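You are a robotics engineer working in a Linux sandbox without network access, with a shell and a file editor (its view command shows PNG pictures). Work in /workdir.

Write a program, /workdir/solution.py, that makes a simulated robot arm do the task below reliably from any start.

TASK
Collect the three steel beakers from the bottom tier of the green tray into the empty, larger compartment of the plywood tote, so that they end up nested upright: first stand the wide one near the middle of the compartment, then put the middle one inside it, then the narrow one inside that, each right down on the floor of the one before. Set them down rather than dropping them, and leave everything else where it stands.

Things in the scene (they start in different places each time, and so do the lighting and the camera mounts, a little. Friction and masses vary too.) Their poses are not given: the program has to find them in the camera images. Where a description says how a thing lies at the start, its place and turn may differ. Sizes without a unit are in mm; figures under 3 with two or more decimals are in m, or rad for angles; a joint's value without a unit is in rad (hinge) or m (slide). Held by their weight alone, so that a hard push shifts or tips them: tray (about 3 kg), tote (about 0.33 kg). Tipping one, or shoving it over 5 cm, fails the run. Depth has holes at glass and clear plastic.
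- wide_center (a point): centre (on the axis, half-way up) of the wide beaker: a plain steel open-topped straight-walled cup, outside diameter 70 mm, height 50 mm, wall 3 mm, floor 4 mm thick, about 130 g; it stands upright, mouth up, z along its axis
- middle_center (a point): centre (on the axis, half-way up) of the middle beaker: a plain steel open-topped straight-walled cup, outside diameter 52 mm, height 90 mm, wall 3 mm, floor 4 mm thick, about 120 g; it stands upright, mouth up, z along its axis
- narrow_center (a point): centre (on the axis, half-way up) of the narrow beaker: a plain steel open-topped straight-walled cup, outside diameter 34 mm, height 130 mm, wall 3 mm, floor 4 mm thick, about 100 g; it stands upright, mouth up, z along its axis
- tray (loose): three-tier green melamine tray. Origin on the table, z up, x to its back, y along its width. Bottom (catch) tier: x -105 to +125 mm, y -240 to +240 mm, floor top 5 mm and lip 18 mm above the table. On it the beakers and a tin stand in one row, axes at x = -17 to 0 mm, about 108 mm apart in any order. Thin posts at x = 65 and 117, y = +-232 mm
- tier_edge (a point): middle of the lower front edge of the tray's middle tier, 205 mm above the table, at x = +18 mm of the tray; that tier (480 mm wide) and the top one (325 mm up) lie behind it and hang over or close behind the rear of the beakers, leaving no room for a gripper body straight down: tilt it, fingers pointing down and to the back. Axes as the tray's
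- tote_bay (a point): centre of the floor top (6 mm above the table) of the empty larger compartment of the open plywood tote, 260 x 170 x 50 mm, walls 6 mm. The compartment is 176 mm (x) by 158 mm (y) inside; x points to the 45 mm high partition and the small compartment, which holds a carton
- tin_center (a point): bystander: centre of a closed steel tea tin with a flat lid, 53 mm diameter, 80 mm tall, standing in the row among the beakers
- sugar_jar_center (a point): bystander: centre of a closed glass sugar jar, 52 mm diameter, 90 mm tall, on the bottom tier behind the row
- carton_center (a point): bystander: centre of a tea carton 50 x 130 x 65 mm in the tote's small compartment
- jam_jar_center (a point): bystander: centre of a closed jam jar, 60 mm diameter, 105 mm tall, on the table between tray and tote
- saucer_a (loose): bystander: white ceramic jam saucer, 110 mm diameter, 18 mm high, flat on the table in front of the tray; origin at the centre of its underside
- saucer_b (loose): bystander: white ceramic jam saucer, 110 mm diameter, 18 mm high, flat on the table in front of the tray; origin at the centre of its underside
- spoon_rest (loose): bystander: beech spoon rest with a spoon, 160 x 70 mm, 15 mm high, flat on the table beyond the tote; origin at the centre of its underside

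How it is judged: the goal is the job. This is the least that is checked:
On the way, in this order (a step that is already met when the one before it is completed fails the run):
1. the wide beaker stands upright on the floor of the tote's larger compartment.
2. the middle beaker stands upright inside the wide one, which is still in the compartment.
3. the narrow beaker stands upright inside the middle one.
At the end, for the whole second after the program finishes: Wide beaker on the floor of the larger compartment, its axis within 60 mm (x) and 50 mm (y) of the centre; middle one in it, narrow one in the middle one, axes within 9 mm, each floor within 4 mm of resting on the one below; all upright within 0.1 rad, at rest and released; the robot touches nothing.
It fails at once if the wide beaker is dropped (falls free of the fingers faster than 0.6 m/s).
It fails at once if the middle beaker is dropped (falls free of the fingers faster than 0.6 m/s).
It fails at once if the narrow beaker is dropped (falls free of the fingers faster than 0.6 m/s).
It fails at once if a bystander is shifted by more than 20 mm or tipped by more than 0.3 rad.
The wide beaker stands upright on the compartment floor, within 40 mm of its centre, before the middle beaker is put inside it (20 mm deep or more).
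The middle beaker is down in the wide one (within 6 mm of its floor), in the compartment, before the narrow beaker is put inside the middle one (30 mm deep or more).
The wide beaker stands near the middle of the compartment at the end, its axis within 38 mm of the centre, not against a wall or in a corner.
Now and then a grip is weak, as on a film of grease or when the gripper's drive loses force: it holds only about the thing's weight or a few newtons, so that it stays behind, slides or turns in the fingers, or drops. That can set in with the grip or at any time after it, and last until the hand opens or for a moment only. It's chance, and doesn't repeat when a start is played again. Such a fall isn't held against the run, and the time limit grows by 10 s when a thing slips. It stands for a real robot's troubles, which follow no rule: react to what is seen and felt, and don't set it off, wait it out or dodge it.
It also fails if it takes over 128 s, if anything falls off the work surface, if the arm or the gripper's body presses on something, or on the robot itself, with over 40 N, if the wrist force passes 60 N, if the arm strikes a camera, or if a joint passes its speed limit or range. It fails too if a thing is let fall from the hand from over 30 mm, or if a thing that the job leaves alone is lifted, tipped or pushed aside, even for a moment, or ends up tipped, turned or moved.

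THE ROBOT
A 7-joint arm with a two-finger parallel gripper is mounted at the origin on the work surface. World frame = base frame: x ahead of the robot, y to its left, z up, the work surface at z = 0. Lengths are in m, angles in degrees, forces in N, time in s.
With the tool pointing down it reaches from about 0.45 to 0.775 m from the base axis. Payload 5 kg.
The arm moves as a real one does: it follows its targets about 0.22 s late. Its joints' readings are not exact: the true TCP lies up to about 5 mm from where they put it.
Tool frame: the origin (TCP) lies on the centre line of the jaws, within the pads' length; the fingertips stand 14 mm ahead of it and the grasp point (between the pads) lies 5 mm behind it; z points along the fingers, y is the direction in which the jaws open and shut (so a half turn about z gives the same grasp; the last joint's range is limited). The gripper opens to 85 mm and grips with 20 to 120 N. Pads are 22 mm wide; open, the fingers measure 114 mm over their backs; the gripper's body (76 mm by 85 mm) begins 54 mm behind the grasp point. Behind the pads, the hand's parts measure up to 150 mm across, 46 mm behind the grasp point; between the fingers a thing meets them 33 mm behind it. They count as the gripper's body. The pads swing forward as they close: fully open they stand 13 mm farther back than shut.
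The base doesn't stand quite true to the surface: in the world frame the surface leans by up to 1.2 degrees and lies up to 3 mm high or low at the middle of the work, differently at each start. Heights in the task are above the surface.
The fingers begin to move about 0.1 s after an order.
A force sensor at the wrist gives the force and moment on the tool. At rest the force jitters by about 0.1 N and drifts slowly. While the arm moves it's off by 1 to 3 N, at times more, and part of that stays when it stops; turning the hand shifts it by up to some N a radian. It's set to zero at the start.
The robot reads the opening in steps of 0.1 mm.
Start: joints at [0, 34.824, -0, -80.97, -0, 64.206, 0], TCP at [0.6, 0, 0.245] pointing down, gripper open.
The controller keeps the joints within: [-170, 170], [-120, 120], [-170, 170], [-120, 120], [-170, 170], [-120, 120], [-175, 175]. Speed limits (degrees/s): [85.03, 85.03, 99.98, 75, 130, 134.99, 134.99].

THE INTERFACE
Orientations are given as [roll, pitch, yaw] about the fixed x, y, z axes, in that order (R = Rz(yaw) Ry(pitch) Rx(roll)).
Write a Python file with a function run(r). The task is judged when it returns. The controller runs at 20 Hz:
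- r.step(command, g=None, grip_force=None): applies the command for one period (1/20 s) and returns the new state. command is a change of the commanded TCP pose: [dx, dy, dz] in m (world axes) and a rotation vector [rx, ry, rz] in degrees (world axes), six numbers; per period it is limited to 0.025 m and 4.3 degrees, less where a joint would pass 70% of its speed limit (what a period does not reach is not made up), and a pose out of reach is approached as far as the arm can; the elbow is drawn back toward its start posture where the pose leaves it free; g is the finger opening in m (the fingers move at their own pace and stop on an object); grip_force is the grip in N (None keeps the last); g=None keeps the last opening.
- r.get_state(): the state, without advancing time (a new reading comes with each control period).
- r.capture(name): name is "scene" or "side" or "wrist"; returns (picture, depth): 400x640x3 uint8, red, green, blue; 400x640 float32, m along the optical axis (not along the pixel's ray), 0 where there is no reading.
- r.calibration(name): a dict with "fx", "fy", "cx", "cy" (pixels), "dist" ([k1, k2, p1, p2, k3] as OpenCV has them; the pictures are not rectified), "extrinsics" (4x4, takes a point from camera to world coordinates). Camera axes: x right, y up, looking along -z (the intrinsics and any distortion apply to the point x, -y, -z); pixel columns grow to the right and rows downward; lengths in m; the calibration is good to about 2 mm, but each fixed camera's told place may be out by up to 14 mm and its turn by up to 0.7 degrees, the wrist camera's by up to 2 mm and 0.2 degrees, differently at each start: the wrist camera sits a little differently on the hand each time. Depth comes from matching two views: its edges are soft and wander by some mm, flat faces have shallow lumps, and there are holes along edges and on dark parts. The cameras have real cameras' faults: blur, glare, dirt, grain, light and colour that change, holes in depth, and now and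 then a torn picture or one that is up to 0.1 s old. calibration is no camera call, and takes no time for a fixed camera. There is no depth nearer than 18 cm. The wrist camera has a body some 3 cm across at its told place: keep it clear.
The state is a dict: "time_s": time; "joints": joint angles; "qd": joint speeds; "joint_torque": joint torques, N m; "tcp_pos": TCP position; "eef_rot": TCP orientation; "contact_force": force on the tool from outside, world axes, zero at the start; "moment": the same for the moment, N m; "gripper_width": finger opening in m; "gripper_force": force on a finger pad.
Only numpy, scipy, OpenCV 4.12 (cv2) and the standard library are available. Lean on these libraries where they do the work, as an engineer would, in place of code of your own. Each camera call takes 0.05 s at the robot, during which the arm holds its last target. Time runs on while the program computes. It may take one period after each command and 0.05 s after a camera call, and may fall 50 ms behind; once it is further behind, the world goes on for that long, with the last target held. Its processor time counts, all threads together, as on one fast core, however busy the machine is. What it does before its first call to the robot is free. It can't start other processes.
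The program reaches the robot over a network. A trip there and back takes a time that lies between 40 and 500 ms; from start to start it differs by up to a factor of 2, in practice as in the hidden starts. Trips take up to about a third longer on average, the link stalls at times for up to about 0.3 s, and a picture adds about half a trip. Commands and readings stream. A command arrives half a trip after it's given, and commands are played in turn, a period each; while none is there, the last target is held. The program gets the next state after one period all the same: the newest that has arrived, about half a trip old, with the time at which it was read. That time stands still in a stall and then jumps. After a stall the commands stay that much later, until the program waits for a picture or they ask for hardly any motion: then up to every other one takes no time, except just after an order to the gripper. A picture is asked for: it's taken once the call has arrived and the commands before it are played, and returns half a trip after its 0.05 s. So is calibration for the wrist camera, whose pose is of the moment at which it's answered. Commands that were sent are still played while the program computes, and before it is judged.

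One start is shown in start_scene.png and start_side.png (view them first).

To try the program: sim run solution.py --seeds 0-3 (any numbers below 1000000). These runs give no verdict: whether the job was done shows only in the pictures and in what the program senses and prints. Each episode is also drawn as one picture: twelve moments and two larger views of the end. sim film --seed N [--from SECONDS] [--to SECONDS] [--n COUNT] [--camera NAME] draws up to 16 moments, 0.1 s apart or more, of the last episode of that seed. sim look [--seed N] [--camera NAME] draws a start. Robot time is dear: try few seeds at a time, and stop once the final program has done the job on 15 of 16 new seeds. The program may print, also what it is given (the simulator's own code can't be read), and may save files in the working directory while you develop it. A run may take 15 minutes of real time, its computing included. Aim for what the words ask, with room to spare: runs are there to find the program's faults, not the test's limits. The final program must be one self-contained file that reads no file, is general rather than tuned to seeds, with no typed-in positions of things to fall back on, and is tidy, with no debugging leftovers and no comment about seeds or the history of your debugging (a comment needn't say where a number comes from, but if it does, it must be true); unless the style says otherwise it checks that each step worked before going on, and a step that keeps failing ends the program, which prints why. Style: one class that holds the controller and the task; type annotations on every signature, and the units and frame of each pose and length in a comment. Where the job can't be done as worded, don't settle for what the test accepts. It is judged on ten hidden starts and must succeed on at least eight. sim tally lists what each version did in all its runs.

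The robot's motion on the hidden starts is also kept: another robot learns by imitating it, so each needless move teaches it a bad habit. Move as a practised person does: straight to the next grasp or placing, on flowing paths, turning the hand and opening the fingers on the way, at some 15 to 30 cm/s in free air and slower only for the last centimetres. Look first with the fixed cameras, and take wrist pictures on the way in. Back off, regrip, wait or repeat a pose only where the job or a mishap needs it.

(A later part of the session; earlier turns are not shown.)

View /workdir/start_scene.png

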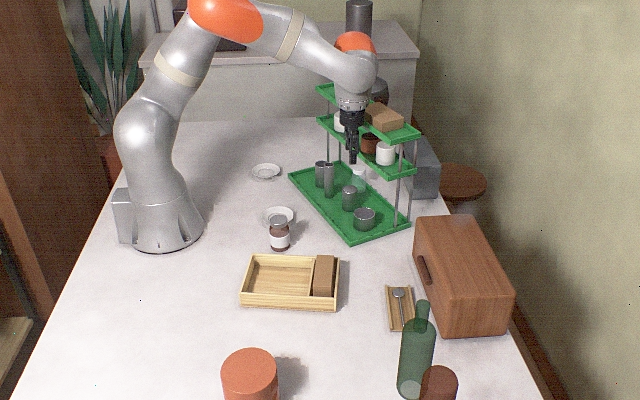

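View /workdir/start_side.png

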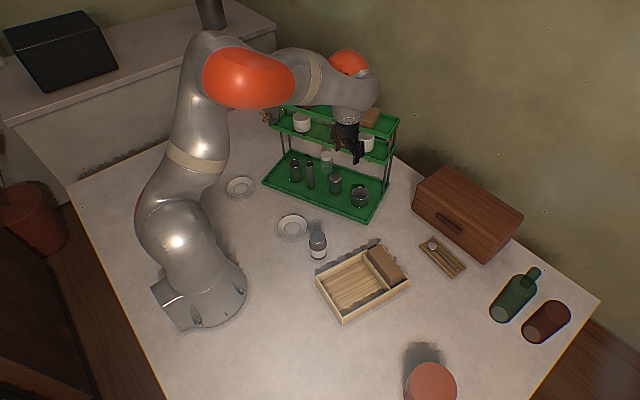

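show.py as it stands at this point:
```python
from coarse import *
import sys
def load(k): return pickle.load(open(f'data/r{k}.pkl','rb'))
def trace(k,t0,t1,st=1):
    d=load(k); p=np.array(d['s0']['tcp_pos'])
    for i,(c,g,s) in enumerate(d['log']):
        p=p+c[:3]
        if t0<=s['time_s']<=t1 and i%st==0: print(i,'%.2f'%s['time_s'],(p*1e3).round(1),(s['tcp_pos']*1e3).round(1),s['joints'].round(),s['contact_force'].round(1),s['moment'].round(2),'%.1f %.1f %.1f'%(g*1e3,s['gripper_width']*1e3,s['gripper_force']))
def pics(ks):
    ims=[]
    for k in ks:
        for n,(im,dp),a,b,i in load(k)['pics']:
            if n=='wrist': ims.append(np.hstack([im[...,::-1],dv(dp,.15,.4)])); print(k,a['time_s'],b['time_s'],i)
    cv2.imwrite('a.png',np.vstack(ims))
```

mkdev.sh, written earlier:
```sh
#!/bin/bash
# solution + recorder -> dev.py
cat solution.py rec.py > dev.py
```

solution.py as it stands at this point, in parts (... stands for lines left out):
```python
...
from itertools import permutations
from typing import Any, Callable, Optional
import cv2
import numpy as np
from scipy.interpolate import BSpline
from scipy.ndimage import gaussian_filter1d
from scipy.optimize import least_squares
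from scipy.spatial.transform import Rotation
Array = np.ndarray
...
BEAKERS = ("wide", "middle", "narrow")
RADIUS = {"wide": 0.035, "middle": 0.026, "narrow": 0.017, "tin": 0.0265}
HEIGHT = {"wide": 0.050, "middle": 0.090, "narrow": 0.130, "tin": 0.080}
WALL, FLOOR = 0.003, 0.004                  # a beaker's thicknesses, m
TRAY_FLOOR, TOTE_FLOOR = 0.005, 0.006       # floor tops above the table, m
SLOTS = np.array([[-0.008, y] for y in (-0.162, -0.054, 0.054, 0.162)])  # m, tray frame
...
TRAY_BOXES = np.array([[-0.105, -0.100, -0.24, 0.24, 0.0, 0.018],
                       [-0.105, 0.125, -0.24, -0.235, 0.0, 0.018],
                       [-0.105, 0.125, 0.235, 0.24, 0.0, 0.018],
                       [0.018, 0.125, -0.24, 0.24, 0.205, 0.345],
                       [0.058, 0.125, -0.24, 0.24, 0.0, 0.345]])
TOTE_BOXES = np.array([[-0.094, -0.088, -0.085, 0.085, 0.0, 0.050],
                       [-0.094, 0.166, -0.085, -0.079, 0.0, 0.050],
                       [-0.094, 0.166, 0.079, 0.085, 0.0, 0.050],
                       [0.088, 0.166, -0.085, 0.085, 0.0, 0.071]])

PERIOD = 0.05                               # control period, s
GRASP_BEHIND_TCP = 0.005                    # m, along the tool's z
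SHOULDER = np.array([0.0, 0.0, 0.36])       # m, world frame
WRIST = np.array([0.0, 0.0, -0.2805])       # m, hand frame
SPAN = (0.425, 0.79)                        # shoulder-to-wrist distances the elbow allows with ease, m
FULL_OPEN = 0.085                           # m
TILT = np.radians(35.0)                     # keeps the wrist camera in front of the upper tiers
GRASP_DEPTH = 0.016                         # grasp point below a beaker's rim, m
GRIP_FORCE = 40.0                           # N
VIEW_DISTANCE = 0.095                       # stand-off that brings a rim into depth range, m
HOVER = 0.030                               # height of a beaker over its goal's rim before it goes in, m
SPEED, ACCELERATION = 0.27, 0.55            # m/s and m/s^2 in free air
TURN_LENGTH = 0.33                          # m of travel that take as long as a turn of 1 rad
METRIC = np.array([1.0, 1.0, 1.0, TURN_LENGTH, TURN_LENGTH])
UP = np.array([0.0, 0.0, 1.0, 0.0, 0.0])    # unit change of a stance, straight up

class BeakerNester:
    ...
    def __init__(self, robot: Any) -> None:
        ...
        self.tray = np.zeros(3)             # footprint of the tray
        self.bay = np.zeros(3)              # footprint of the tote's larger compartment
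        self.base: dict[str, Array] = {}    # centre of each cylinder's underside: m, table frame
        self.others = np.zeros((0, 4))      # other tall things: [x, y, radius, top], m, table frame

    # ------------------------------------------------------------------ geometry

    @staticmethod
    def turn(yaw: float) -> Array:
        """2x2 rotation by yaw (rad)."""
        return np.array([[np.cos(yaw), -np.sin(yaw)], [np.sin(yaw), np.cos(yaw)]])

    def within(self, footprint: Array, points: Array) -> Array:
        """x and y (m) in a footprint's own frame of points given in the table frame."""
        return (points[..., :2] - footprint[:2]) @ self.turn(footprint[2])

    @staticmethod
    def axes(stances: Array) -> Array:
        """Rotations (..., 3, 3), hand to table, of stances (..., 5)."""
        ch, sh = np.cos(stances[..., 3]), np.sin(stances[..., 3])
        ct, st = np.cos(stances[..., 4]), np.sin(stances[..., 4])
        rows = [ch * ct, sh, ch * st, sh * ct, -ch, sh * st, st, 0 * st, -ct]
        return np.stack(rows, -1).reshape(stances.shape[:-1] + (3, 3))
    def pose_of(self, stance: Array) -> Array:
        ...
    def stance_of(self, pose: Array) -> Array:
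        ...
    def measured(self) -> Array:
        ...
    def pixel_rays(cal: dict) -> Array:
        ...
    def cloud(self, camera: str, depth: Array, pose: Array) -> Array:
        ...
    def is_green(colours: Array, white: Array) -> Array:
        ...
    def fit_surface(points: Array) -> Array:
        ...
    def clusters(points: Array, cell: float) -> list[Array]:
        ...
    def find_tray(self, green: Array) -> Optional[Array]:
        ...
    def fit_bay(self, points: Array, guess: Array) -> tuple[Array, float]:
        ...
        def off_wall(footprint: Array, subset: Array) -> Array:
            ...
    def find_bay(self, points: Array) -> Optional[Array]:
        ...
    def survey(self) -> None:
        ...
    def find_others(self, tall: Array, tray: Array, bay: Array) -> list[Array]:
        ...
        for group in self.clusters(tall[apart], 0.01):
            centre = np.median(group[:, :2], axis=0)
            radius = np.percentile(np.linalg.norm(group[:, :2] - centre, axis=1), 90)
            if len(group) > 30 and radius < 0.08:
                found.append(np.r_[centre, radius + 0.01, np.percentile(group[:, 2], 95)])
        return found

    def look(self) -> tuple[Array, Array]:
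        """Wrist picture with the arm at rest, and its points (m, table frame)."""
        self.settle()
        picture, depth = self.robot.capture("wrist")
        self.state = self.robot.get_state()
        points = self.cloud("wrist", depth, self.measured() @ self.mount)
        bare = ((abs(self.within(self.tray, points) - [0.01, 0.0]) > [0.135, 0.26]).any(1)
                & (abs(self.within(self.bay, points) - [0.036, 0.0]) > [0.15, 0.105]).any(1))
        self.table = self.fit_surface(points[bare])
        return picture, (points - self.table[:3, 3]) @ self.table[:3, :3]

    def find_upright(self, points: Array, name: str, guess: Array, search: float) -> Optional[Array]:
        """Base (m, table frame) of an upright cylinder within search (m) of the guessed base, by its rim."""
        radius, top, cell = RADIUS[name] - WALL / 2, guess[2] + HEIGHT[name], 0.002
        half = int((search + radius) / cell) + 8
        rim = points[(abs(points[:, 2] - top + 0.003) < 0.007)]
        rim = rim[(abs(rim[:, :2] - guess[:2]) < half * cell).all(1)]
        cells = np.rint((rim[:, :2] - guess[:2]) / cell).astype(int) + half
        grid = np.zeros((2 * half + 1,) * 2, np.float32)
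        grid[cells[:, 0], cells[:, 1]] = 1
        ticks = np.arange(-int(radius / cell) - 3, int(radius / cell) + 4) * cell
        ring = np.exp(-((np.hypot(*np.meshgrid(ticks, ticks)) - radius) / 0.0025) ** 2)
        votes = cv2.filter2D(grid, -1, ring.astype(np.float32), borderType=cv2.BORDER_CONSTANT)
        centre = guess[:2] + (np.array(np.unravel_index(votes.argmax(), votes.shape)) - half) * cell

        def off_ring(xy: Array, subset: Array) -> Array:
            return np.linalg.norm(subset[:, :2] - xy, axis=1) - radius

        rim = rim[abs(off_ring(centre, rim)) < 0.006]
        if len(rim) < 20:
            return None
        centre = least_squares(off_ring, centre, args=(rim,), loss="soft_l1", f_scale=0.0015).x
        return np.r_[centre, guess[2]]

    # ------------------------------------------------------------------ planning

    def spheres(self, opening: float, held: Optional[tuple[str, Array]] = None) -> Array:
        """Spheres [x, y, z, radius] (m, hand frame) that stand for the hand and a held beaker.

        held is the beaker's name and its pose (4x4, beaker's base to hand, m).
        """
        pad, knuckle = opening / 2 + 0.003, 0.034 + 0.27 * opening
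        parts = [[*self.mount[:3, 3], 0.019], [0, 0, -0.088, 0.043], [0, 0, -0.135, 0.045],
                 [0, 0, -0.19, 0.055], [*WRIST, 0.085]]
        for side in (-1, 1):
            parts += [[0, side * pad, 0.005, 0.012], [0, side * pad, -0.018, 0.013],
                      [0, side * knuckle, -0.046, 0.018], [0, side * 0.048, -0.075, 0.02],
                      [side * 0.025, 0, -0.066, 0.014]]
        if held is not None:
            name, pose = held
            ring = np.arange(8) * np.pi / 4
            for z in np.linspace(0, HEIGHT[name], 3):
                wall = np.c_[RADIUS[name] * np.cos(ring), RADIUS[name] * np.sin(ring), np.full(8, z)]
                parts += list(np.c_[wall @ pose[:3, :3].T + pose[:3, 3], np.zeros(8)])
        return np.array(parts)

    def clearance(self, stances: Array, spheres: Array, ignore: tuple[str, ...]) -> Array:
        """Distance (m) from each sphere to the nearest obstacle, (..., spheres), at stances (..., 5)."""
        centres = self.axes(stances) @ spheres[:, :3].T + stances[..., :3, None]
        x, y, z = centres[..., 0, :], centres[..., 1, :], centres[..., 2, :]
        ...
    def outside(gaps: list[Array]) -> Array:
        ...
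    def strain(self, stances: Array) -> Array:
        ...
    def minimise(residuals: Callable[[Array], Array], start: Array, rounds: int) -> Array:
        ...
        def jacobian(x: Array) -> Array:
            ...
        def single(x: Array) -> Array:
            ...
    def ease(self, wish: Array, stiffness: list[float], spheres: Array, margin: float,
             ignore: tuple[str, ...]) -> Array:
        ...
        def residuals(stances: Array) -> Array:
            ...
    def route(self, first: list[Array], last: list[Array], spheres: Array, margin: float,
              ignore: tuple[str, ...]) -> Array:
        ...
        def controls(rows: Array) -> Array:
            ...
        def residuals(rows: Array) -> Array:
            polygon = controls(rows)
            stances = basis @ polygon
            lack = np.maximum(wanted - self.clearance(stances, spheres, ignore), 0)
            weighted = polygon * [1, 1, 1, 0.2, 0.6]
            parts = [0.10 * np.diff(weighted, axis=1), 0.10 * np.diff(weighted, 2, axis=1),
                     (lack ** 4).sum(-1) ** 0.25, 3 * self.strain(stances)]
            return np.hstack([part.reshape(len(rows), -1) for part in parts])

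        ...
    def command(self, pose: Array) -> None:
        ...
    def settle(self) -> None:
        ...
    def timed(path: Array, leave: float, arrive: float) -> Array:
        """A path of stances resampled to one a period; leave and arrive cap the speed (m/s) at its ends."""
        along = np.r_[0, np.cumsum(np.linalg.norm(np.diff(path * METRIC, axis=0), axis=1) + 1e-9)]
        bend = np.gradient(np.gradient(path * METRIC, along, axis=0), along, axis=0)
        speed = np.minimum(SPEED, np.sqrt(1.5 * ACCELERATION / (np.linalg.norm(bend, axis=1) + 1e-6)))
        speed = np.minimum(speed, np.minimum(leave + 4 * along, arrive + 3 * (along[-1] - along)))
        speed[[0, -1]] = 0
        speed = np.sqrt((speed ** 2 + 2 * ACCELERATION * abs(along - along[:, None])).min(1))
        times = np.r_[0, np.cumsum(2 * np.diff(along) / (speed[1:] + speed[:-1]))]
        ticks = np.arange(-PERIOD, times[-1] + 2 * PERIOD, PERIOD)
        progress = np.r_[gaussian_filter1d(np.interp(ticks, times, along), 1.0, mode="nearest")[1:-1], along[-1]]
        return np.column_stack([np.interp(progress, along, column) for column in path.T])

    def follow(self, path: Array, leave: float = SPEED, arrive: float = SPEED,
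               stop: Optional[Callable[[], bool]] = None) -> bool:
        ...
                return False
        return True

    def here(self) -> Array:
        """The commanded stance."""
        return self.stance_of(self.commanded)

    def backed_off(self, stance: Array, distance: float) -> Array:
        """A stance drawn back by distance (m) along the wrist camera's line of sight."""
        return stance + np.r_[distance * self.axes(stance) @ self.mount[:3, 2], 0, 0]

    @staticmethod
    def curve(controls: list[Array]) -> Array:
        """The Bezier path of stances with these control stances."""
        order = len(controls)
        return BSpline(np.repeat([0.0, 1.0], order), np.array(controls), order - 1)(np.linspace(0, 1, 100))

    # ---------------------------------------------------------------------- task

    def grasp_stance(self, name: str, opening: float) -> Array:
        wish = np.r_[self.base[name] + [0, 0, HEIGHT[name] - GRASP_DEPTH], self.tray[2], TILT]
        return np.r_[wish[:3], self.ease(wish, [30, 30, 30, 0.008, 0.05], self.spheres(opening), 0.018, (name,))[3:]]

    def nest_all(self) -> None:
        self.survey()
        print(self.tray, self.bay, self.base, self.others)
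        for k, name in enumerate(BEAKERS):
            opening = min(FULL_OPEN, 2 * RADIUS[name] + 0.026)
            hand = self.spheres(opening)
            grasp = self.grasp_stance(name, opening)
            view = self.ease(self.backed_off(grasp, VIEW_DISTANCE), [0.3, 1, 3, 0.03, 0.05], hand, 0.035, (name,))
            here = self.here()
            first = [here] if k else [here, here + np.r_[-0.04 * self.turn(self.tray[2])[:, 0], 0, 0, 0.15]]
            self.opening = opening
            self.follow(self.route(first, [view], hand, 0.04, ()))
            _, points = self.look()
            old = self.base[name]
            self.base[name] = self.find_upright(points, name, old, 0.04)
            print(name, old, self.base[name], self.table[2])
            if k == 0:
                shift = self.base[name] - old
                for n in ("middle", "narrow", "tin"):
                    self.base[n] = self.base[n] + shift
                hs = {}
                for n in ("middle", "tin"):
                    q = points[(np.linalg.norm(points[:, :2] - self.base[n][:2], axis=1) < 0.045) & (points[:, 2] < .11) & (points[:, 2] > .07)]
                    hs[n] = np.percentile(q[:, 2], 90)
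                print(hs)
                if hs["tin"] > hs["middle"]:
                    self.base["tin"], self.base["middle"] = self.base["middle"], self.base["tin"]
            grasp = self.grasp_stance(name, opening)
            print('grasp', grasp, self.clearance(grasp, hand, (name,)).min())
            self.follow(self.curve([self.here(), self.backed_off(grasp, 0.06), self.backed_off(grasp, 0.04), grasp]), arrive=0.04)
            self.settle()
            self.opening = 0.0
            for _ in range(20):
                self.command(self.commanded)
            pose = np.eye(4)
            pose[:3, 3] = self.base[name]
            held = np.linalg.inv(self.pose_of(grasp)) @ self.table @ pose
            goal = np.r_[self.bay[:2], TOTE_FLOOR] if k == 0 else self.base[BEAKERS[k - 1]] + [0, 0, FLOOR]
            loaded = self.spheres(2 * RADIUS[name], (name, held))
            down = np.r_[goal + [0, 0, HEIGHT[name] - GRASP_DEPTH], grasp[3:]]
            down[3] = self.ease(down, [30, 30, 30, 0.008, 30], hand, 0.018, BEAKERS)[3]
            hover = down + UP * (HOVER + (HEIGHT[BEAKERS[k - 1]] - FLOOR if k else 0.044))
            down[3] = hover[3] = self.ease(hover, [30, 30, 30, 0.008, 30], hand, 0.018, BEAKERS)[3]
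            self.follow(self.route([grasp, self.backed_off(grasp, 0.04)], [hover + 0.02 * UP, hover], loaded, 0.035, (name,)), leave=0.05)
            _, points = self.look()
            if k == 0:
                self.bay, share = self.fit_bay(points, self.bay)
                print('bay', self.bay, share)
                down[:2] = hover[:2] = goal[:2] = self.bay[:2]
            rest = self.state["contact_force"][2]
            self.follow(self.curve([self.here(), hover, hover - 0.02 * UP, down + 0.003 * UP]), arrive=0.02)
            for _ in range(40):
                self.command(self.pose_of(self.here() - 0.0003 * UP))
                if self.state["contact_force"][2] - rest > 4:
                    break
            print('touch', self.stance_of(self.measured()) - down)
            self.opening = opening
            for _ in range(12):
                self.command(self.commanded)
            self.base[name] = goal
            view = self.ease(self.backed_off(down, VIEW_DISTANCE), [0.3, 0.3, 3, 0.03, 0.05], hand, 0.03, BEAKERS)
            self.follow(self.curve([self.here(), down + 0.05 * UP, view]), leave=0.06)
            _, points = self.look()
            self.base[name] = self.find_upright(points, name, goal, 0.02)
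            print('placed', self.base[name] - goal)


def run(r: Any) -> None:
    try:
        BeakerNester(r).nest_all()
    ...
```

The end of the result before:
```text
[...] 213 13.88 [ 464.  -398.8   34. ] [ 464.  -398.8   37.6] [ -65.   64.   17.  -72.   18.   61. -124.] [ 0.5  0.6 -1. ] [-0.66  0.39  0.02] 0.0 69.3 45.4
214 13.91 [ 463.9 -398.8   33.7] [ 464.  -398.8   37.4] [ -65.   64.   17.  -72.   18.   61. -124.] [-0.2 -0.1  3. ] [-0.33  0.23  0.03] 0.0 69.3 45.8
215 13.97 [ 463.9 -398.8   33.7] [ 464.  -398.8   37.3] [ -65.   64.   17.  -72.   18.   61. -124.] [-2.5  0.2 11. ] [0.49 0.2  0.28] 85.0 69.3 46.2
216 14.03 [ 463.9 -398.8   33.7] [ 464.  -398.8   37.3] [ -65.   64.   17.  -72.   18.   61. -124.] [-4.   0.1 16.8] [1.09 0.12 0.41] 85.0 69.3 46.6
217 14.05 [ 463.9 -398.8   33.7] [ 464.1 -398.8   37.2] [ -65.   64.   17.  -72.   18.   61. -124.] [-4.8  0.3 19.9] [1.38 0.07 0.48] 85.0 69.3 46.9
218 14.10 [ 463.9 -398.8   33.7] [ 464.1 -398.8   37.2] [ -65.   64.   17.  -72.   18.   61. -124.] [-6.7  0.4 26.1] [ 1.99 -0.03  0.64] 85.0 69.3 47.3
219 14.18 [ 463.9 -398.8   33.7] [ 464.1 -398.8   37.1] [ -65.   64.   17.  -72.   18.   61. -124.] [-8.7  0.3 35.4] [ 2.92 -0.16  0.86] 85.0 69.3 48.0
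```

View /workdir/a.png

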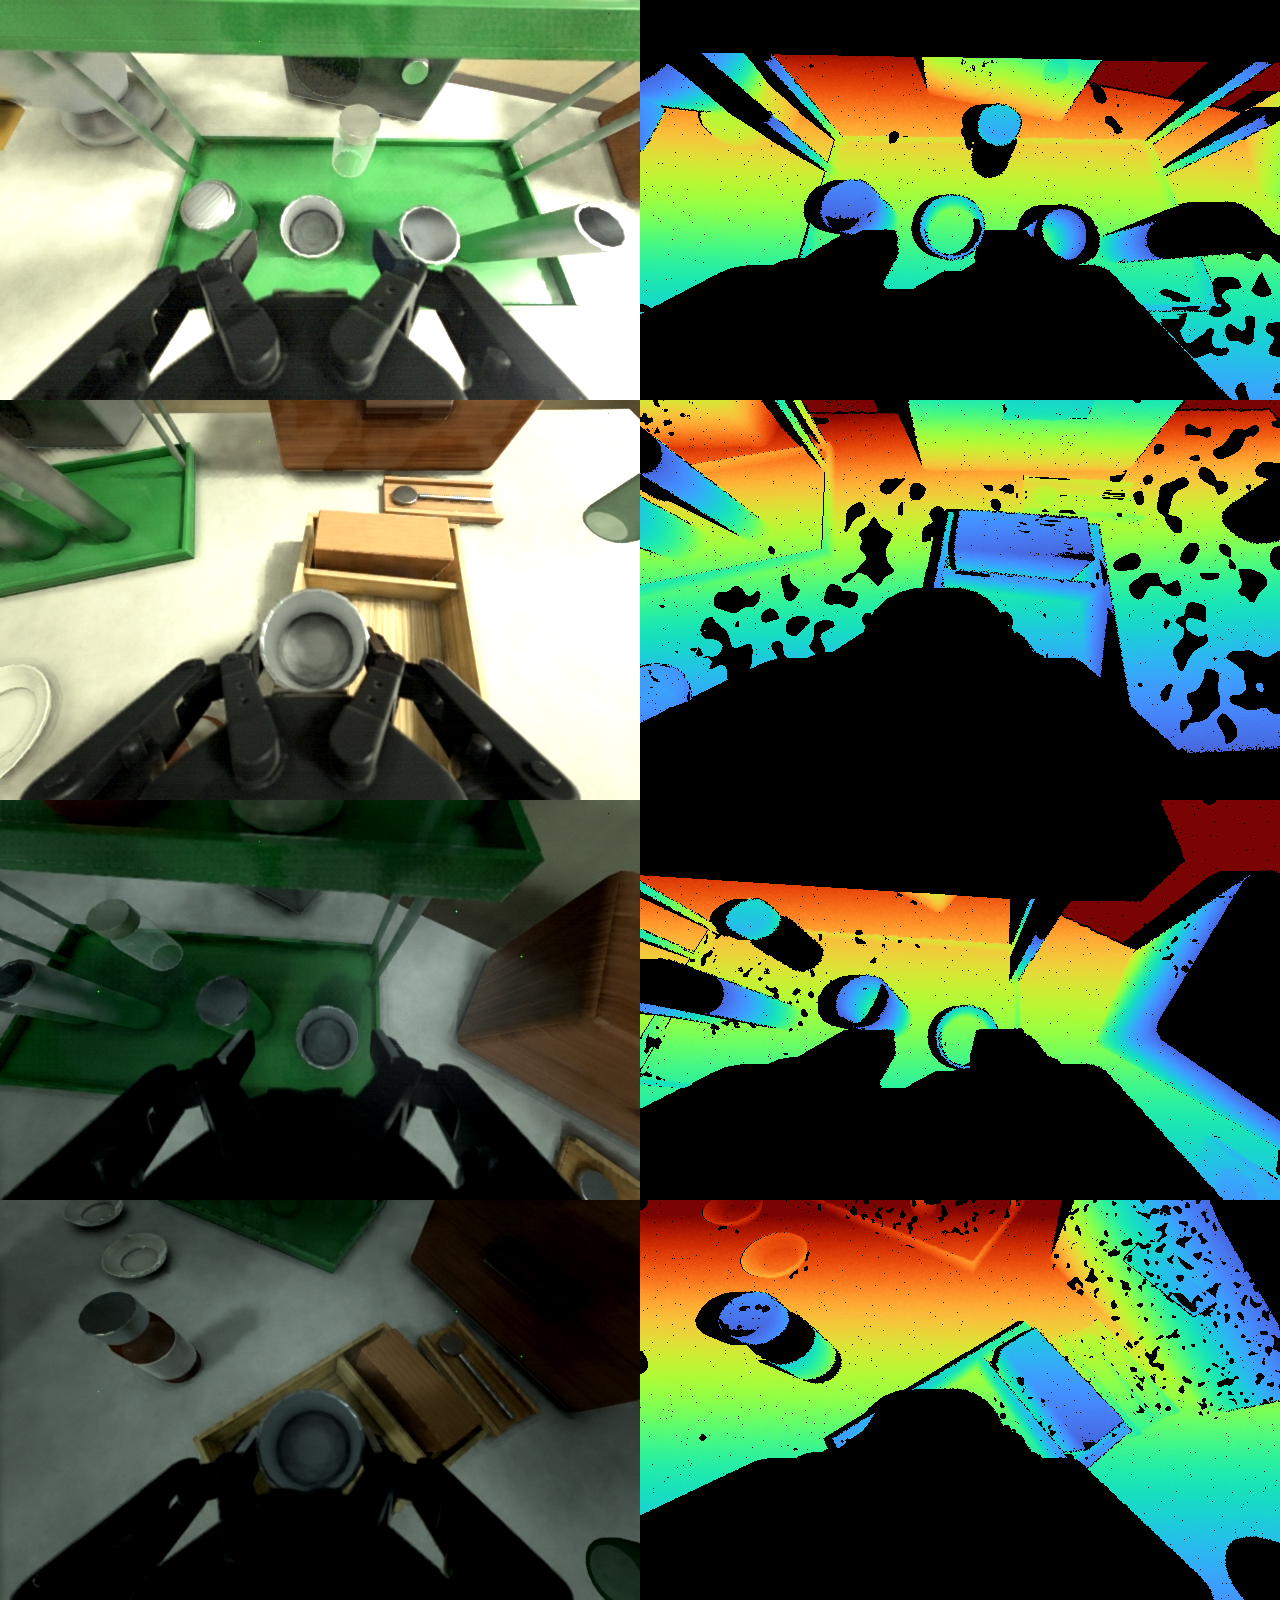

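```bash
cd /workdir; cat > ik.py <<'E'
from show import *
from scipy.spatial.transform import Rotation as Ro
AX=np.array([[0,0,1],[0,1,0],[0,0,1],[0,-1,0],[0,0,1],[0,1,0],[0,0,1.]]);L=[.36,0,.42,0,.4,0,.2855]
lim=np.radians([85,85,100,75,130,135,135])*.7*.05
def fk(q):
    R=np.eye(3);p=np.zeros(3);A=[];O=[]
    for a,l,r in zip(AX,L,Ro.from_rotvec(AX*q[:,None]).as_matrix()):
        A.append(R@a);O.append(p);R=R@r;p=p+R[:,2]*l
    A=np.array(A);return p,R,np.r_[np.cross(A,p-np.array(O)).T,A.T]
def simu(d,k,lam,w=1,it=3,mask=np.ones(7)):
    q0=np.radians(d['s0']['joints']);q=q0.copy();Q=[]
    for c,g,s in d['log']:
        p,R,J=fk(q);pt=p+c[:3];Rt=Ro.from_rotvec(c[3:],degrees=True).as_matrix()@R;n=q.copy()
        n+=(np.eye(7)-np.linalg.pinv(J)@J)@(k*(q0-q)*mask)
        for _ in range(it):
            p,R,J=fk(n);e=np.r_[pt-p,Ro.from_matrix(Rt@R.T).as_rotvec()]
            n+=J.T@np.linalg.solve(J@J.T+lam**2*np.eye(6),e)
        dq=n-q;q=q+dq/max(1,abs(dq/lim).max());Q.append(q)
    return np.degrees(Q)
if __name__=='__main__':
  for key,idx in ((381888,[49,100,193]),(404447,[50,105,171,210])):
    d=load(key);M=np.array([s['joints'] for _,_,s in d['log']])
    print(fk(np.radians(M[-1]))[0],d['log'][-1][2]['tcp_pos']); print(M[idx][:,[2,4]].ravel())
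    for mask in (np.ones(7),np.eye(7)[2]):
      for k in (0,.005,.01,.02,.03,.05):
        Q=simu(d,k,.01,mask=mask);print(k,Q[[i-(6 if j==1 else 1) for j,i in enumerate(idx)]][:,[2,4]].ravel())
E
python3 ik.py
```

```text
[ 0.48  -0.265  0.082] [ 0.48  -0.265  0.083]
[-10.043  -3.027  -7.622  -1.229  40.067 -25.985]
0 [-10.217  -3.539  -8.598  -3.031  37.093 -30.595]
0.005 [ -9.819  -2.34   -6.807   0.271  39.572 -26.197]
0.01 [ -9.463  -1.267  -5.555   2.571  40.573 -25.16 ]
0.02 [ -8.857   0.557  -4.062   5.291  41.058 -26.662]
0.03 [ -8.369   2.021  -3.326   6.618  41.024 -28.863]
0.05 [ -7.661   4.138  -2.782   7.591  40.745 -31.938]
0 [-10.217  -3.539  -8.598  -3.031  37.093 -30.595]
0.005 [-10.179  -3.424  -8.368  -2.607  37.372 -30.311]
0.01 [-10.141  -3.31   -8.144  -2.194  37.655 -29.981]
0.02 [-10.066  -3.085  -7.713  -1.4    38.221 -29.182]
0.03 [ -9.992  -2.862  -7.304  -0.645  38.785 -28.209]
0.05 [ -9.847  -2.425  -6.546   0.751  39.89  -25.783]
[ 0.464 -0.399  0.037] [ 0.464 -0.399  0.037]
[33.046 10.744 31.603 10.693 19.973 16.825 17.576 17.765]
0 [34.131  7.936 39.242 -2.282 41.605 -4.295 39.331 -6.284]
0.005 [34.887  5.937 41.044 -5.44  42.789 -5.544 39.138 -6.059]
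0.01 [35.562  4.127 42.213 -7.502 42.473 -5.21  37.827 -4.531]
0.02 [36.705  1.018 43.355 -9.525 40.427 -3.063 35.19  -1.486]
0.03 [ 37.62   -1.5    43.656 -10.058  38.313  -0.874  33.562   0.374]
0.05 [38.934 -5.156 43.463 -9.716 35.356  2.138 32.329  1.771]
0 [34.131  7.936 39.242 -2.282 41.605 -4.295 39.331 -6.284]
0.005 [33.737  8.967 37.19   1.275 34.697  2.8   30.796  3.497]
0.01 [33.342  9.991 35.19   4.69  28.454  8.93  23.601 11.388]
0.02 [32.55  12.02  31.321 11.116 18.101 18.504 12.997 22.37 ]
0.03 [31.752 14.024 27.614 17.009 10.573 25.043  6.59  28.643]
0.05 [30.134 17.959 20.737 27.166  2.247 31.924  1.23  33.7  ]
```

```bash
cd /workdir; cat > ed.py <<'E'
import re
class Ed:
    def __init__(s): s.s=open('solution.py').read()
    def rep(s,a,b):
        assert s.s.count(a)==1,(s.s.count(a),a); s.s=s.s.replace(a,b)
    def span(s,name):
        m=re.search(r'(    @staticmethod\n)?    def '+name+r'\(.*?\n(?=\n+(    def |    @|    # ---|def ))',s.s,re.S); assert m,name; return m.span()
    def meth(s,name,new):
        a,b=s.span(name); s.s=s.s[:a]+new.lstrip('\n')+s.s[b+(0 if new else 1):]
    def after(s,name,new):
        a,b=s.span(name); s.s=s.s[:b]+new+s.s[b:]
    def save(s): open('solution.py','w').write(s.s)
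E
python3 - <<'E'
from ed import *
e=Ed()
e.rep('''FULL_OPEN = ''','''JOINT_AXES = np.array([[0, 0, 1], [0, 1, 0], [0, 0, 1], [0, -1, 0], [0, 0, 1], [0, 1, 0], [0, 0, 1]])
LINKS = (0.36, 0.0, 0.42, 0.0, 0.40, 0.0, 0.2805)  # m, along z after each joint, up to the grasp point
JOINT_SPEEDS = 0.56 * np.radians([85, 85, 100, 75, 130, 135, 135])  # rad/s, under the controller's cap
FULL_OPEN = ''')
e.rep("GRIP_FORCE = 40.0","GRIP_FORCE = 25.0")
e.rep("VIEW_DISTANCE = 0.095 ","VIEW_DISTANCE = 0.110 ")
e.meth('fit_bay','''
    def fit_rectangle(self, tops: Array, guess: Array, shape: Array) -> tuple[Array, float]:
        """Footprint fitted to points on top of four walls (m, table frame), and the share of them seen.

        shape is the walls' centre line: [[x, y] of its middle, [x, y] half sizes], m, in the footprint's frame.
        """
        def off_wall(footprint: Array, subset: Array) -> Array:
            return (abs(self.within(footprint, subset) - shape[0]) - shape[1]).max(1)

        def residuals(footprint: Array, subset: Array) -> Array:
            return np.r_[off_wall(footprint, subset), (footprint - guess) * [0.5, 0.5, 0.3]]

        found = guess
        for band, scale in ((0.03, 0.008), (0.008, 0.002)):
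            near = tops[abs(off_wall(found, tops)) < band]
            if len(near) < 30:
                return guess, 0.0
            near = near[::len(near) // 1000 + 1]
            found = least_squares(residuals, found, args=(near,), loss="cauchy", f_scale=scale, max_nfev=25).x
        local = self.within(found, near[abs(off_wall(found, near)) < 0.006]) / shape[1]
        return found, len(np.unique(np.arctan2(local[:, 1], local[:, 0]) // (np.pi / 20))) / 40

    def fit_bay(self, points: Array, guess: Array) -> tuple[Array, float]:
        """Footprint of the bay fitted to points (m, table frame), and the share of its walls seen."""
        tops = points[abs(points[:, 2] - 0.044) < 0.011]
        return self.fit_rectangle(tops, guess, np.array([[0.0, 0.0], [0.091, 0.082]]))

    def fit_tray(self, points: Array, guess: Array) -> tuple[Array, float]:
        """Footprint of the tray fitted to points (m, table frame), and the share of its lip seen."""
        tops = points[abs(points[:, 2] - 0.017) < 0.005]
        return self.fit_rectangle(tops, guess, np.array([[0.010, 0.0], [0.112, 0.237]]))
''')
e.meth('look','''
    def look(self) -> tuple[Array, Array]:
        """Wrist picture with the arm at rest, and its points (m, table frame)."""
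        self.hold(6)
        picture, depth = self.robot.capture("wrist")
        self.state = self.robot.get_state()
        if np.linalg.norm((self.measured() - self.commanded)[:3, 3]) > 0.002:
            print('RESYNC', (self.measured() - self.commanded)[:3, 3])
            self.settle()
            picture, depth = self.robot.capture("wrist")
        points = self.cloud("wrist", depth, self.measured() @ self.mount)
        bare = ((abs(self.within(self.tray, points) - [0.01, 0.0]) > [0.14, 0.265]).any(1)
                & (abs(self.within(self.bay, points) - [0.036, 0.0]) > [0.15, 0.105]).any(1))
        self.table = self.fit_surface(points[bare])
        return picture, (points - self.table[:3, 3]) @ self.table[:3, :3]

    def eye(self) -> Array:
        """Place of the wrist camera: m, table frame."""
        return (np.linalg.inv(self.table) @ self.measured() @ self.mount)[:3, 3]

    def lid_evidence(self, points: Array, base: Array) -> int:
        """Wrist camera rays that end on a tin's lid over base (m, table frame), less those that pass."""
        eye, top = self.eye(), base[2] + HEIGHT["tin"]
        points = points[points[:, 2] < top + 0.005]
        crossing = eye[:2] + (points[:, :2] - eye[:2]) * ((top - eye[2]) / (points[:, 2:] - eye[2]))
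        ends = points[np.linalg.norm(crossing - base[:2], axis=1) < 0.016, 2]
        return int((ends > top - 0.005).sum() - (ends < top - 0.005).sum())

    def find_held(self, picture: Array, name: str, held: Array) -> Array:
        """Pose (4x4, base to hand, m) of the held beaker from its rim's edges, given the pose as gripped."""
        cal, to_camera = self.cameras["wrist"], np.linalg.inv(self.mount) @ held
        image = cv2.GaussianBlur(np.sqrt(picture.astype(np.float32) + 4), (0, 0), 0.7)
        angles = np.linspace(0, 2 * np.pi, 48, endpoint=False)
        ring = np.c_[np.cos(angles), np.sin(angles), 0 * angles]

        def shades(shifts: Array, radius: float) -> Array:
            seen = (shifts[:, None] + radius * ring + [0, 0, HEIGHT[name]]) @ to_camera[:3, :3].T + to_camera[:3, 3]
            pixels = seen[..., :2] / seen[..., 2:] * [-cal["fx"], cal["fy"]] + [cal["cx"], cal["cy"]]
            return cv2.remap(image, pixels.astype(np.float32), None, cv2.INTER_LINEAR)

        def contrast(shifts: Array, radius: float) -> Array:
            step = shades(shifts, radius + 0.0006) - shades(shifts, radius - 0.0006)
            return np.sqrt(np.linalg.norm(step, axis=-1)).mean(1)

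        shift = np.array([0.0, 0.0, -0.015])
        for spacing, counts in (([0.0012, 0.0012, 0.003], (7, 3, 7)), ([0.0004, 0.0004, 0.001], (2, 2, 3))):
            grid = np.meshgrid(*[np.arange(-n, n + 1) for n in counts])
            shifts = shift + np.stack(grid, -1).reshape(-1, 3) * spacing
            score = contrast(shifts, RADIUS[name]) + contrast(shifts, RADIUS[name] - WALL)
            shift = shifts[score.argmax()]
        print('held', shift * 1000, score.max())
        found = held.copy()
        found[:3, 3] += held[:3, :3] @ shift
        return found
''')
e.meth('settle','''
    def hold(self, periods: int) -> None:
        """Keep the target for some control periods."""
        for _ in range(periods):
            self.command(self.commanded)

    def settle(self) -> None:
        """Wait for the arm to stop, and take over its pose if it fell short of the commanded one."""
        for tick in range(40):
            if np.linalg.norm((self.measured() - self.commanded)[:3, 3]) < 0.001:
                return
            if tick > 12 and abs(self.state["qd"]).max() < 0.5:
                break
            self.hold(1)
        self.commanded = self.measured()

    def joint_bound(self, path: Array, along: Array) -> Array:
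        """Speed (m/s) that the joints allow at each stance of a path, lying along (m) it."""
        joints, rates = np.radians(self.state["joints"]), []
        picks = np.linspace(0, len(path) - 1, 41).astype(int)
        poses = np.array([self.pose_of(stance) for stance in path[picks]])
        spins = Rotation.from_matrix(poses[1:, :3, :3] @ poses[:-1, :3, :3].transpose(0, 2, 1)).as_rotvec()
        for twist, length in zip(np.c_[np.diff(poses[:, :3, 3], axis=0), spins], np.diff(along[picks])):
            frames, places = [np.eye(3)], [np.zeros(3)]
            for turn, link in zip(Rotation.from_rotvec(JOINT_AXES * joints[:, None]).as_matrix(), LINKS):
                frames.append(frames[-1] @ turn)
                places.append(places[-1] + link * frames[-1][:, 2])
            axes = np.einsum("kij,kj->ki", frames[:-1], JOINT_AXES)
            jacobian = np.r_[np.cross(axes, places[-1] - places[:-1]).T, axes.T]
            # The controller takes the least joint motion, and draws the elbow slowly back upright.
            drawn = -0.3 * joints[2] * length / SPEED * np.eye(7)[2]
            change = drawn + jacobian.T @ np.linalg.solve(jacobian @ jacobian.T + 1e-5 * np.eye(6),
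                                                          twist - jacobian @ drawn)
            joints = joints + change
            rates.append(abs(change / JOINT_SPEEDS).max() / length)
        return 1 / np.interp(along, (along[picks][1:] + along[picks][:-1]) / 2, np.maximum(rates, 1e-3))
''')
e.rep('''    @staticmethod
    def timed(path''','''    def timed(self, path''')
e.rep('''        speed[[0, -1]] = 0''','''        speed = np.minimum(speed, self.joint_bound(path, along))
        speed[[0, -1]] = 0''')
e.rep("weighted = polygon * [1, 1, 1, 0.2, 0.6]","weighted = polygon * [1, 1, 1, 0.3, 1.0]")
e.meth('nest_all','''
    def nest_all(self) -> None:
        self.survey()
        for k, name in enumerate(BEAKERS):
            opening = min(FULL_OPEN, 2 * RADIUS[name] + 0.026)
            hand = self.spheres(FULL_OPEN)
            grasp = self.grasp_stance(name, opening)
            view = self.ease(self.backed_off(grasp, VIEW_DISTANCE + 0.02 * (k == 0)), [0.3, 1, 3, 0.03, 0.05], hand, 0.035, (name,))
            here = self.here()
            first = [here] if k else [here, here + np.r_[-0.04 * self.turn(self.tray[2])[:, 0], 0, 0, 0.15]]
            self.follow(self.route(first, [view], hand, 0.04, ()))
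            _, points = self.look()
            if k == 0:
                tray, share = self.fit_tray(points, self.tray)
                print('tray', tray - self.tray, share)
                for n in self.base:
                    self.base[n][:2] = tray[:2] + self.turn(tray[2]) @ self.within(self.tray, self.base[n])
                self.tray = tray
                hs = {n: self.lid_evidence(points, self.base[n]) for n in ("middle", "tin")}
                print(hs)
                if hs["tin"] < hs["middle"]:
                    self.base["tin"], self.base["middle"] = self.base["middle"], self.base["tin"]
            self.base[name] = self.find_upright(points, name, self.base[name], 0.03)
            grasp = self.grasp_stance(name, opening)
            print(name, self.within(self.tray, self.base[name]), 'grasp', grasp, self.clearance(grasp, hand, (name,)).min())
            self.opening = opening
            self.follow(self.curve([self.here(), (self.here() + grasp) / 2, self.backed_off(grasp, 0.02), grasp]), arrive=0.04)
            self.hold(4)
            self.opening = 0.0
            self.hold(16)
            pose = np.eye(4)
            pose[:2, :2], pose[:3, 3] = self.turn(grasp[3]), self.base[name]
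            held = np.linalg.inv(self.pose_of(grasp)) @ self.table @ pose
            goal = np.r_[self.bay[:2], TOTE_FLOOR] if k == 0 else self.base[BEAKERS[k - 1]] + [0, 0, FLOOR]
            loaded = self.spheres(2 * RADIUS[name], (name, held))
            down = np.r_[goal + [0, 0, HEIGHT[name] - GRASP_DEPTH], np.arctan2(goal[1], goal[0]) + 0.6, grasp[4]]
            hover = down + UP * (HOVER + (HEIGHT[BEAKERS[k - 1]] - FLOOR if k else 0.044))
            down[3] = hover[3] = self.ease(hover, [30, 30, 30, 0.008, 30], hand, 0.018, BEAKERS)[3]
            self.follow(self.route([grasp, self.backed_off(grasp, 0.02) + 0.025 * UP], [hover + 0.02 * UP, hover], loaded, 0.035, (name,)), leave=0.05)
            picture, points = self.look()
            print('width', self.state['gripper_width'], self.state['gripper_force'], self.state['joints'].round())
            self.find_held(picture, name, held)
            if k == 0:
                bay, share = self.fit_bay(points, self.bay)
                print('bay', bay - self.bay, share)
                self.bay = bay
                down[:2] = hover[:2] = goal[:2] = self.bay[:2]
            rest = self.state["contact_force"][2]
            self.follow(self.curve([self.here(), hover - 0.005 * UP, hover - 0.02 * UP, down + 0.002 * UP]), arrive=0.02)
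            for _ in range(60):
                self.command(self.pose_of(self.here() - 0.000125 * UP))
                if self.state["contact_force"][2] - rest > 2.5:
                    break
            print('touch', (self.stance_of(self.measured()) - down)[2])
            self.opening = FULL_OPEN
            self.command(self.measured())
            self.hold(8)
            self.base[name] = goal
            view = self.ease(self.backed_off(down, VIEW_DISTANCE), [0.3, 0.3, 3, 0.03, 0.05], hand, 0.03, BEAKERS)
            self.follow(self.curve([self.here(), down + 0.05 * UP, view]), leave=0.06)
            _, points = self.look()
            self.base[name] = self.find_upright(points, name, goal, 0.02)
            print('placed', self.base[name] - goal, self.within(self.fit_bay(points, self.bay)[0], self.base[name]))
''')
e.meth('backed_off','''
    def backed_off(self, stance: Array, distance: float) -> Array:
        """A stance drawn back by distance (m), a little steeper than the fingers point."""
        return stance + np.r_[distance * self.axes(stance) @ [0.14, 0.0, -0.99], 0, 0]
''')
e.save()
E
./mkdev.sh; sim run dev.py --seeds 0-4
```

```text
seed 0: stopped at 12.27 s: the force at the wrist passed 60 N (12.27 s, 0.42 s of it while the program computed)
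  peaks (forces smoothed over 0.04 s; joint_speed as a share of its limit): {'wrist_N': 60.8, 'joint_speed': 0.56}
  printed:
    tray [ 0.0048  0.001  -0.005 ] 0.75
    {'middle': -251, 'tin': 624}
    wide [-0.0192  0.0593] grasp [0.6046 0.2231 0.039  0.3168 0.6115] 0.017938245477094637
    width 0.068123 37.6262443131418 [ -83.   46.   44. -117.  -14.    5.  -41.]
    held [ 1.2 -0.8 -6. ] 3.053093
    bay [ 0.0176 -0.0075  0.0064] 0.525
    touch 0.004664168244511671
    key 381888
seed 1: ran (46.13 s, 0.59 s of it while the program computed)
  peaks (forces smoothed over 0.04 s; joint_speed as a share of its limit): {'wrist_N': 34.38, 'joint_speed': 0.55}
  printed:
    tray [-0.0009 -0.0041  0.0091] 0.675
    {'middle': 166, 'tin': -216}
    wide [-0.0234 -0.1712] grasp [ 0.6768 -0.0513  0.039   0.8837  0.6127] 0.016415300059336304
    width 0.069938 28.67910772562027 [ -75.   44.   31. -108.   28.   10.  -77.]
    held [ 2.8  4.  -1. ] 2.0578048
    bay [ 0.0041  0.0013 -0.0289] 0.5
    touch 0.0008229992974371839
    placed [-0.0008  0.0013  0.    ] [-0.0005  0.0037]
    middle [-0.0029 -0.068 ] grasp [0.6462 0.0494 0.079  0.4775 0.6203] 0.017832659785805813
    width 0.05203 26.30727281793952 [ -80.   41.   38. -108.    8.   14.  -56.]
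    held [ 0.8  2.  -2. ] 2.5301995
    touch 0.0006978387438003331
    placed [0.0003 0.001  0.    ] [-0.0002  0.0049]
    narrow [-0.01    0.0741] grasp [0.5728 0.1714 0.119  0.4913 0.6109] 0.021861502024770284
    width 0.03267 29.66144520789385 [ -80.   31.   38. -105.   12.   25.  -54.]
    held [0.8 0.  8. ] 2.4137182
    touch 0.0005094967938477635
    placed [-0.0009  0.0006  0.    ] [-0.0008  0.0053]
    key 404447
seed 2: stopped at 42.86 s: the force at the wrist passed 60 N (42.86 s, 0.62 s of it while the program computed)
  peaks (forces smoothed over 0.04 s; joint_speed as a share of its limit): {'wrist_N': 60.25, 'joint_speed': 0.57}
  printed:
    tray [-0.0051 -0.0151 -0.004 ] 0.7
    {'middle': 617, 'tin': -100}
    wide [-0.012 -0.159] grasp [ 0.6021 -0.0423  0.039   0.2487  0.612 ] 0.01788714744680273
    width 0.068244 29.045575000237136 [ -87.   47.   45. -118.  -13.    5.  -45.]
    held [ 1.6  0.  -2. ] 2.675179
    bay [-0.0125 -0.0246  0.1064] 0.4
    touch 0.0006836450760407953
    placed [-0.0004 -0.0009  0.    ] [-0.0077  0.0031]
    middle [-0.0129  0.0441] grasp [0.5713 0.1583 0.079  0.1607 0.6109] 0.014119038349996053
    width 0.050215 27.892015390098095 [ -87.   38.   42. -117.   15.   10.  -66.]
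    held [ 1.2  0.  -2. ] 2.911693
    touch 0.0010964614603678896
    placed [-0.0001 -0.0012  0.    ] [-0.0026  0.0009]
    narrow [-0.0263  0.1296] grasp [0.5455 0.2409 0.119  0.1478 0.6109] 0.03984358796096239
    width 0.032065 33.241143585182726 [ -78.   23.   29. -115.   37.   25.  -78.]
    held [ 2.  -0.4 -4. ] 2.4517899
    touch 0.003351480774881954
    key 394663
seed 3: ran (49.1 s, 0.66 s of it while the program computed)
  peaks (forces smoothed over 0.04 s; joint_speed as a share of its limit): {'wrist_N': 35.6, 'joint_speed': 0.56}
  printed:
    tray [-0.0011 -0.0007  0.0081] 0.625
    {'middle': 542, 'tin': -444}
    wide [-0.0068  0.0526] grasp [0.5906 0.2484 0.039  0.0792 0.6121] 0.017865470295926115
    width 0.069212 28.49733837414533 [ -88.   46.   39. -114.   25.    5.  -79.]
    held [ 1.6  0.  -3. ] 2.7936158
    bay [ 0.0048 -0.001  -0.0146] 0.5
    touch 0.0017963434882055998
    placed [-0.0002 -0.0004  0.    ] [-0.0002  0.0007]
    middle [-0.0361 -0.0463] grasp [0.5811 0.1456 0.079  0.196  0.6109] 0.03608805946451295
    width 0.05203 26.34488996118307 [ -91.   41.   44. -114.    3.   10.  -55.]
    held [ 0.4  0.  -3. ] 3.3531632
    touch 0.000891198015322725
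    placed [-0.0008 -0.0003  0.    ] [-0.001   0.0013]
    narrow [0.0005 0.1416] grasp [0.5803 0.337  0.119  0.1573 0.6405] 0.017470070640403044
    width 0.032065 30.446519815849342 [ -63.   23.    7. -113.   57.   30.  -95.]
    held [ 2.4  0.4 -5. ] 3.0806499
    touch 0.0006949599963936848
    placed [-0.0004 -0.0003  0.    ] [-0.0004  0.    ]
    key 379725
seed 4: ran (31.13 s, 0.54 s of it while the program computed)
  peaks (forces smoothed over 0.04 s; joint_speed as a share of its limit): {'wrist_N': 34.49, 'joint_speed': 0.57}
  printed:
    tray [ 0.0132 -0.0051 -0.0011] 0.725
    {'middle': -299, 'tin': 549}
    wide [-0.0211 -0.1647] grasp [ 0.6021 -0.0892  0.039   0.1997  0.6109] 0.018036225639710867
    width 0.068486 28.457434913143516 [ -92.   46.   47. -118.   -8.   10.  -56.]
    held [ 1.2  0.  -2. ] 2.5880947
    bay [ 0.0197 -0.0043 -0.0051] 0.5
    touch 0.0008069442670647492
    placed [-0.0005 -0.0004  0.    ] [-0.0002  0.0016]
    middle [-0.012   0.0614] grasp [0.5662 0.1342 0.079  0.1997 0.6109] 0.01659446033785443
    width 0.0 0.0 [ -78.   33.   33. -117.   38.   12.  -84.]
    held [8. 4. 2.] 2.0022402
    touch -0.004271841248243591
    Traceback (most recent call last):
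      File "/workdir/dev.py", line 637, in run
        try: _run(R)
             ~~~~^^^
      File "/workdir/dev.py", line 620, in run
        BeakerNester(r).nest_all()
        ~~~~~~~~~~~~~~~~~~~~~~~~^^
      File "/workdir/dev.py", line 615, in nest_all
        print('placed', self.base[name] - goal, self.within(self.fit_bay(points, self.bay)[0], self.base[name]))
                        ~~~~~~~~~~~~~~~~^~~~~~
    TypeError: unsupported operand type(s) for -: 'NoneType' and 'float'
    
    key 409062
seed 0 drawn, picture: /workdir/pics/film_23_0.png
seed 1 drawn, picture: /workdir/pics/film_23_1.png
seed 2 drawn, picture: /workdir/pics/film_23_2.png
seed 3 drawn, picture: /workdir/pics/film_23_3.png
seed 4 drawn, picture: /workdir/pics/film_23_4.png
5 run
```

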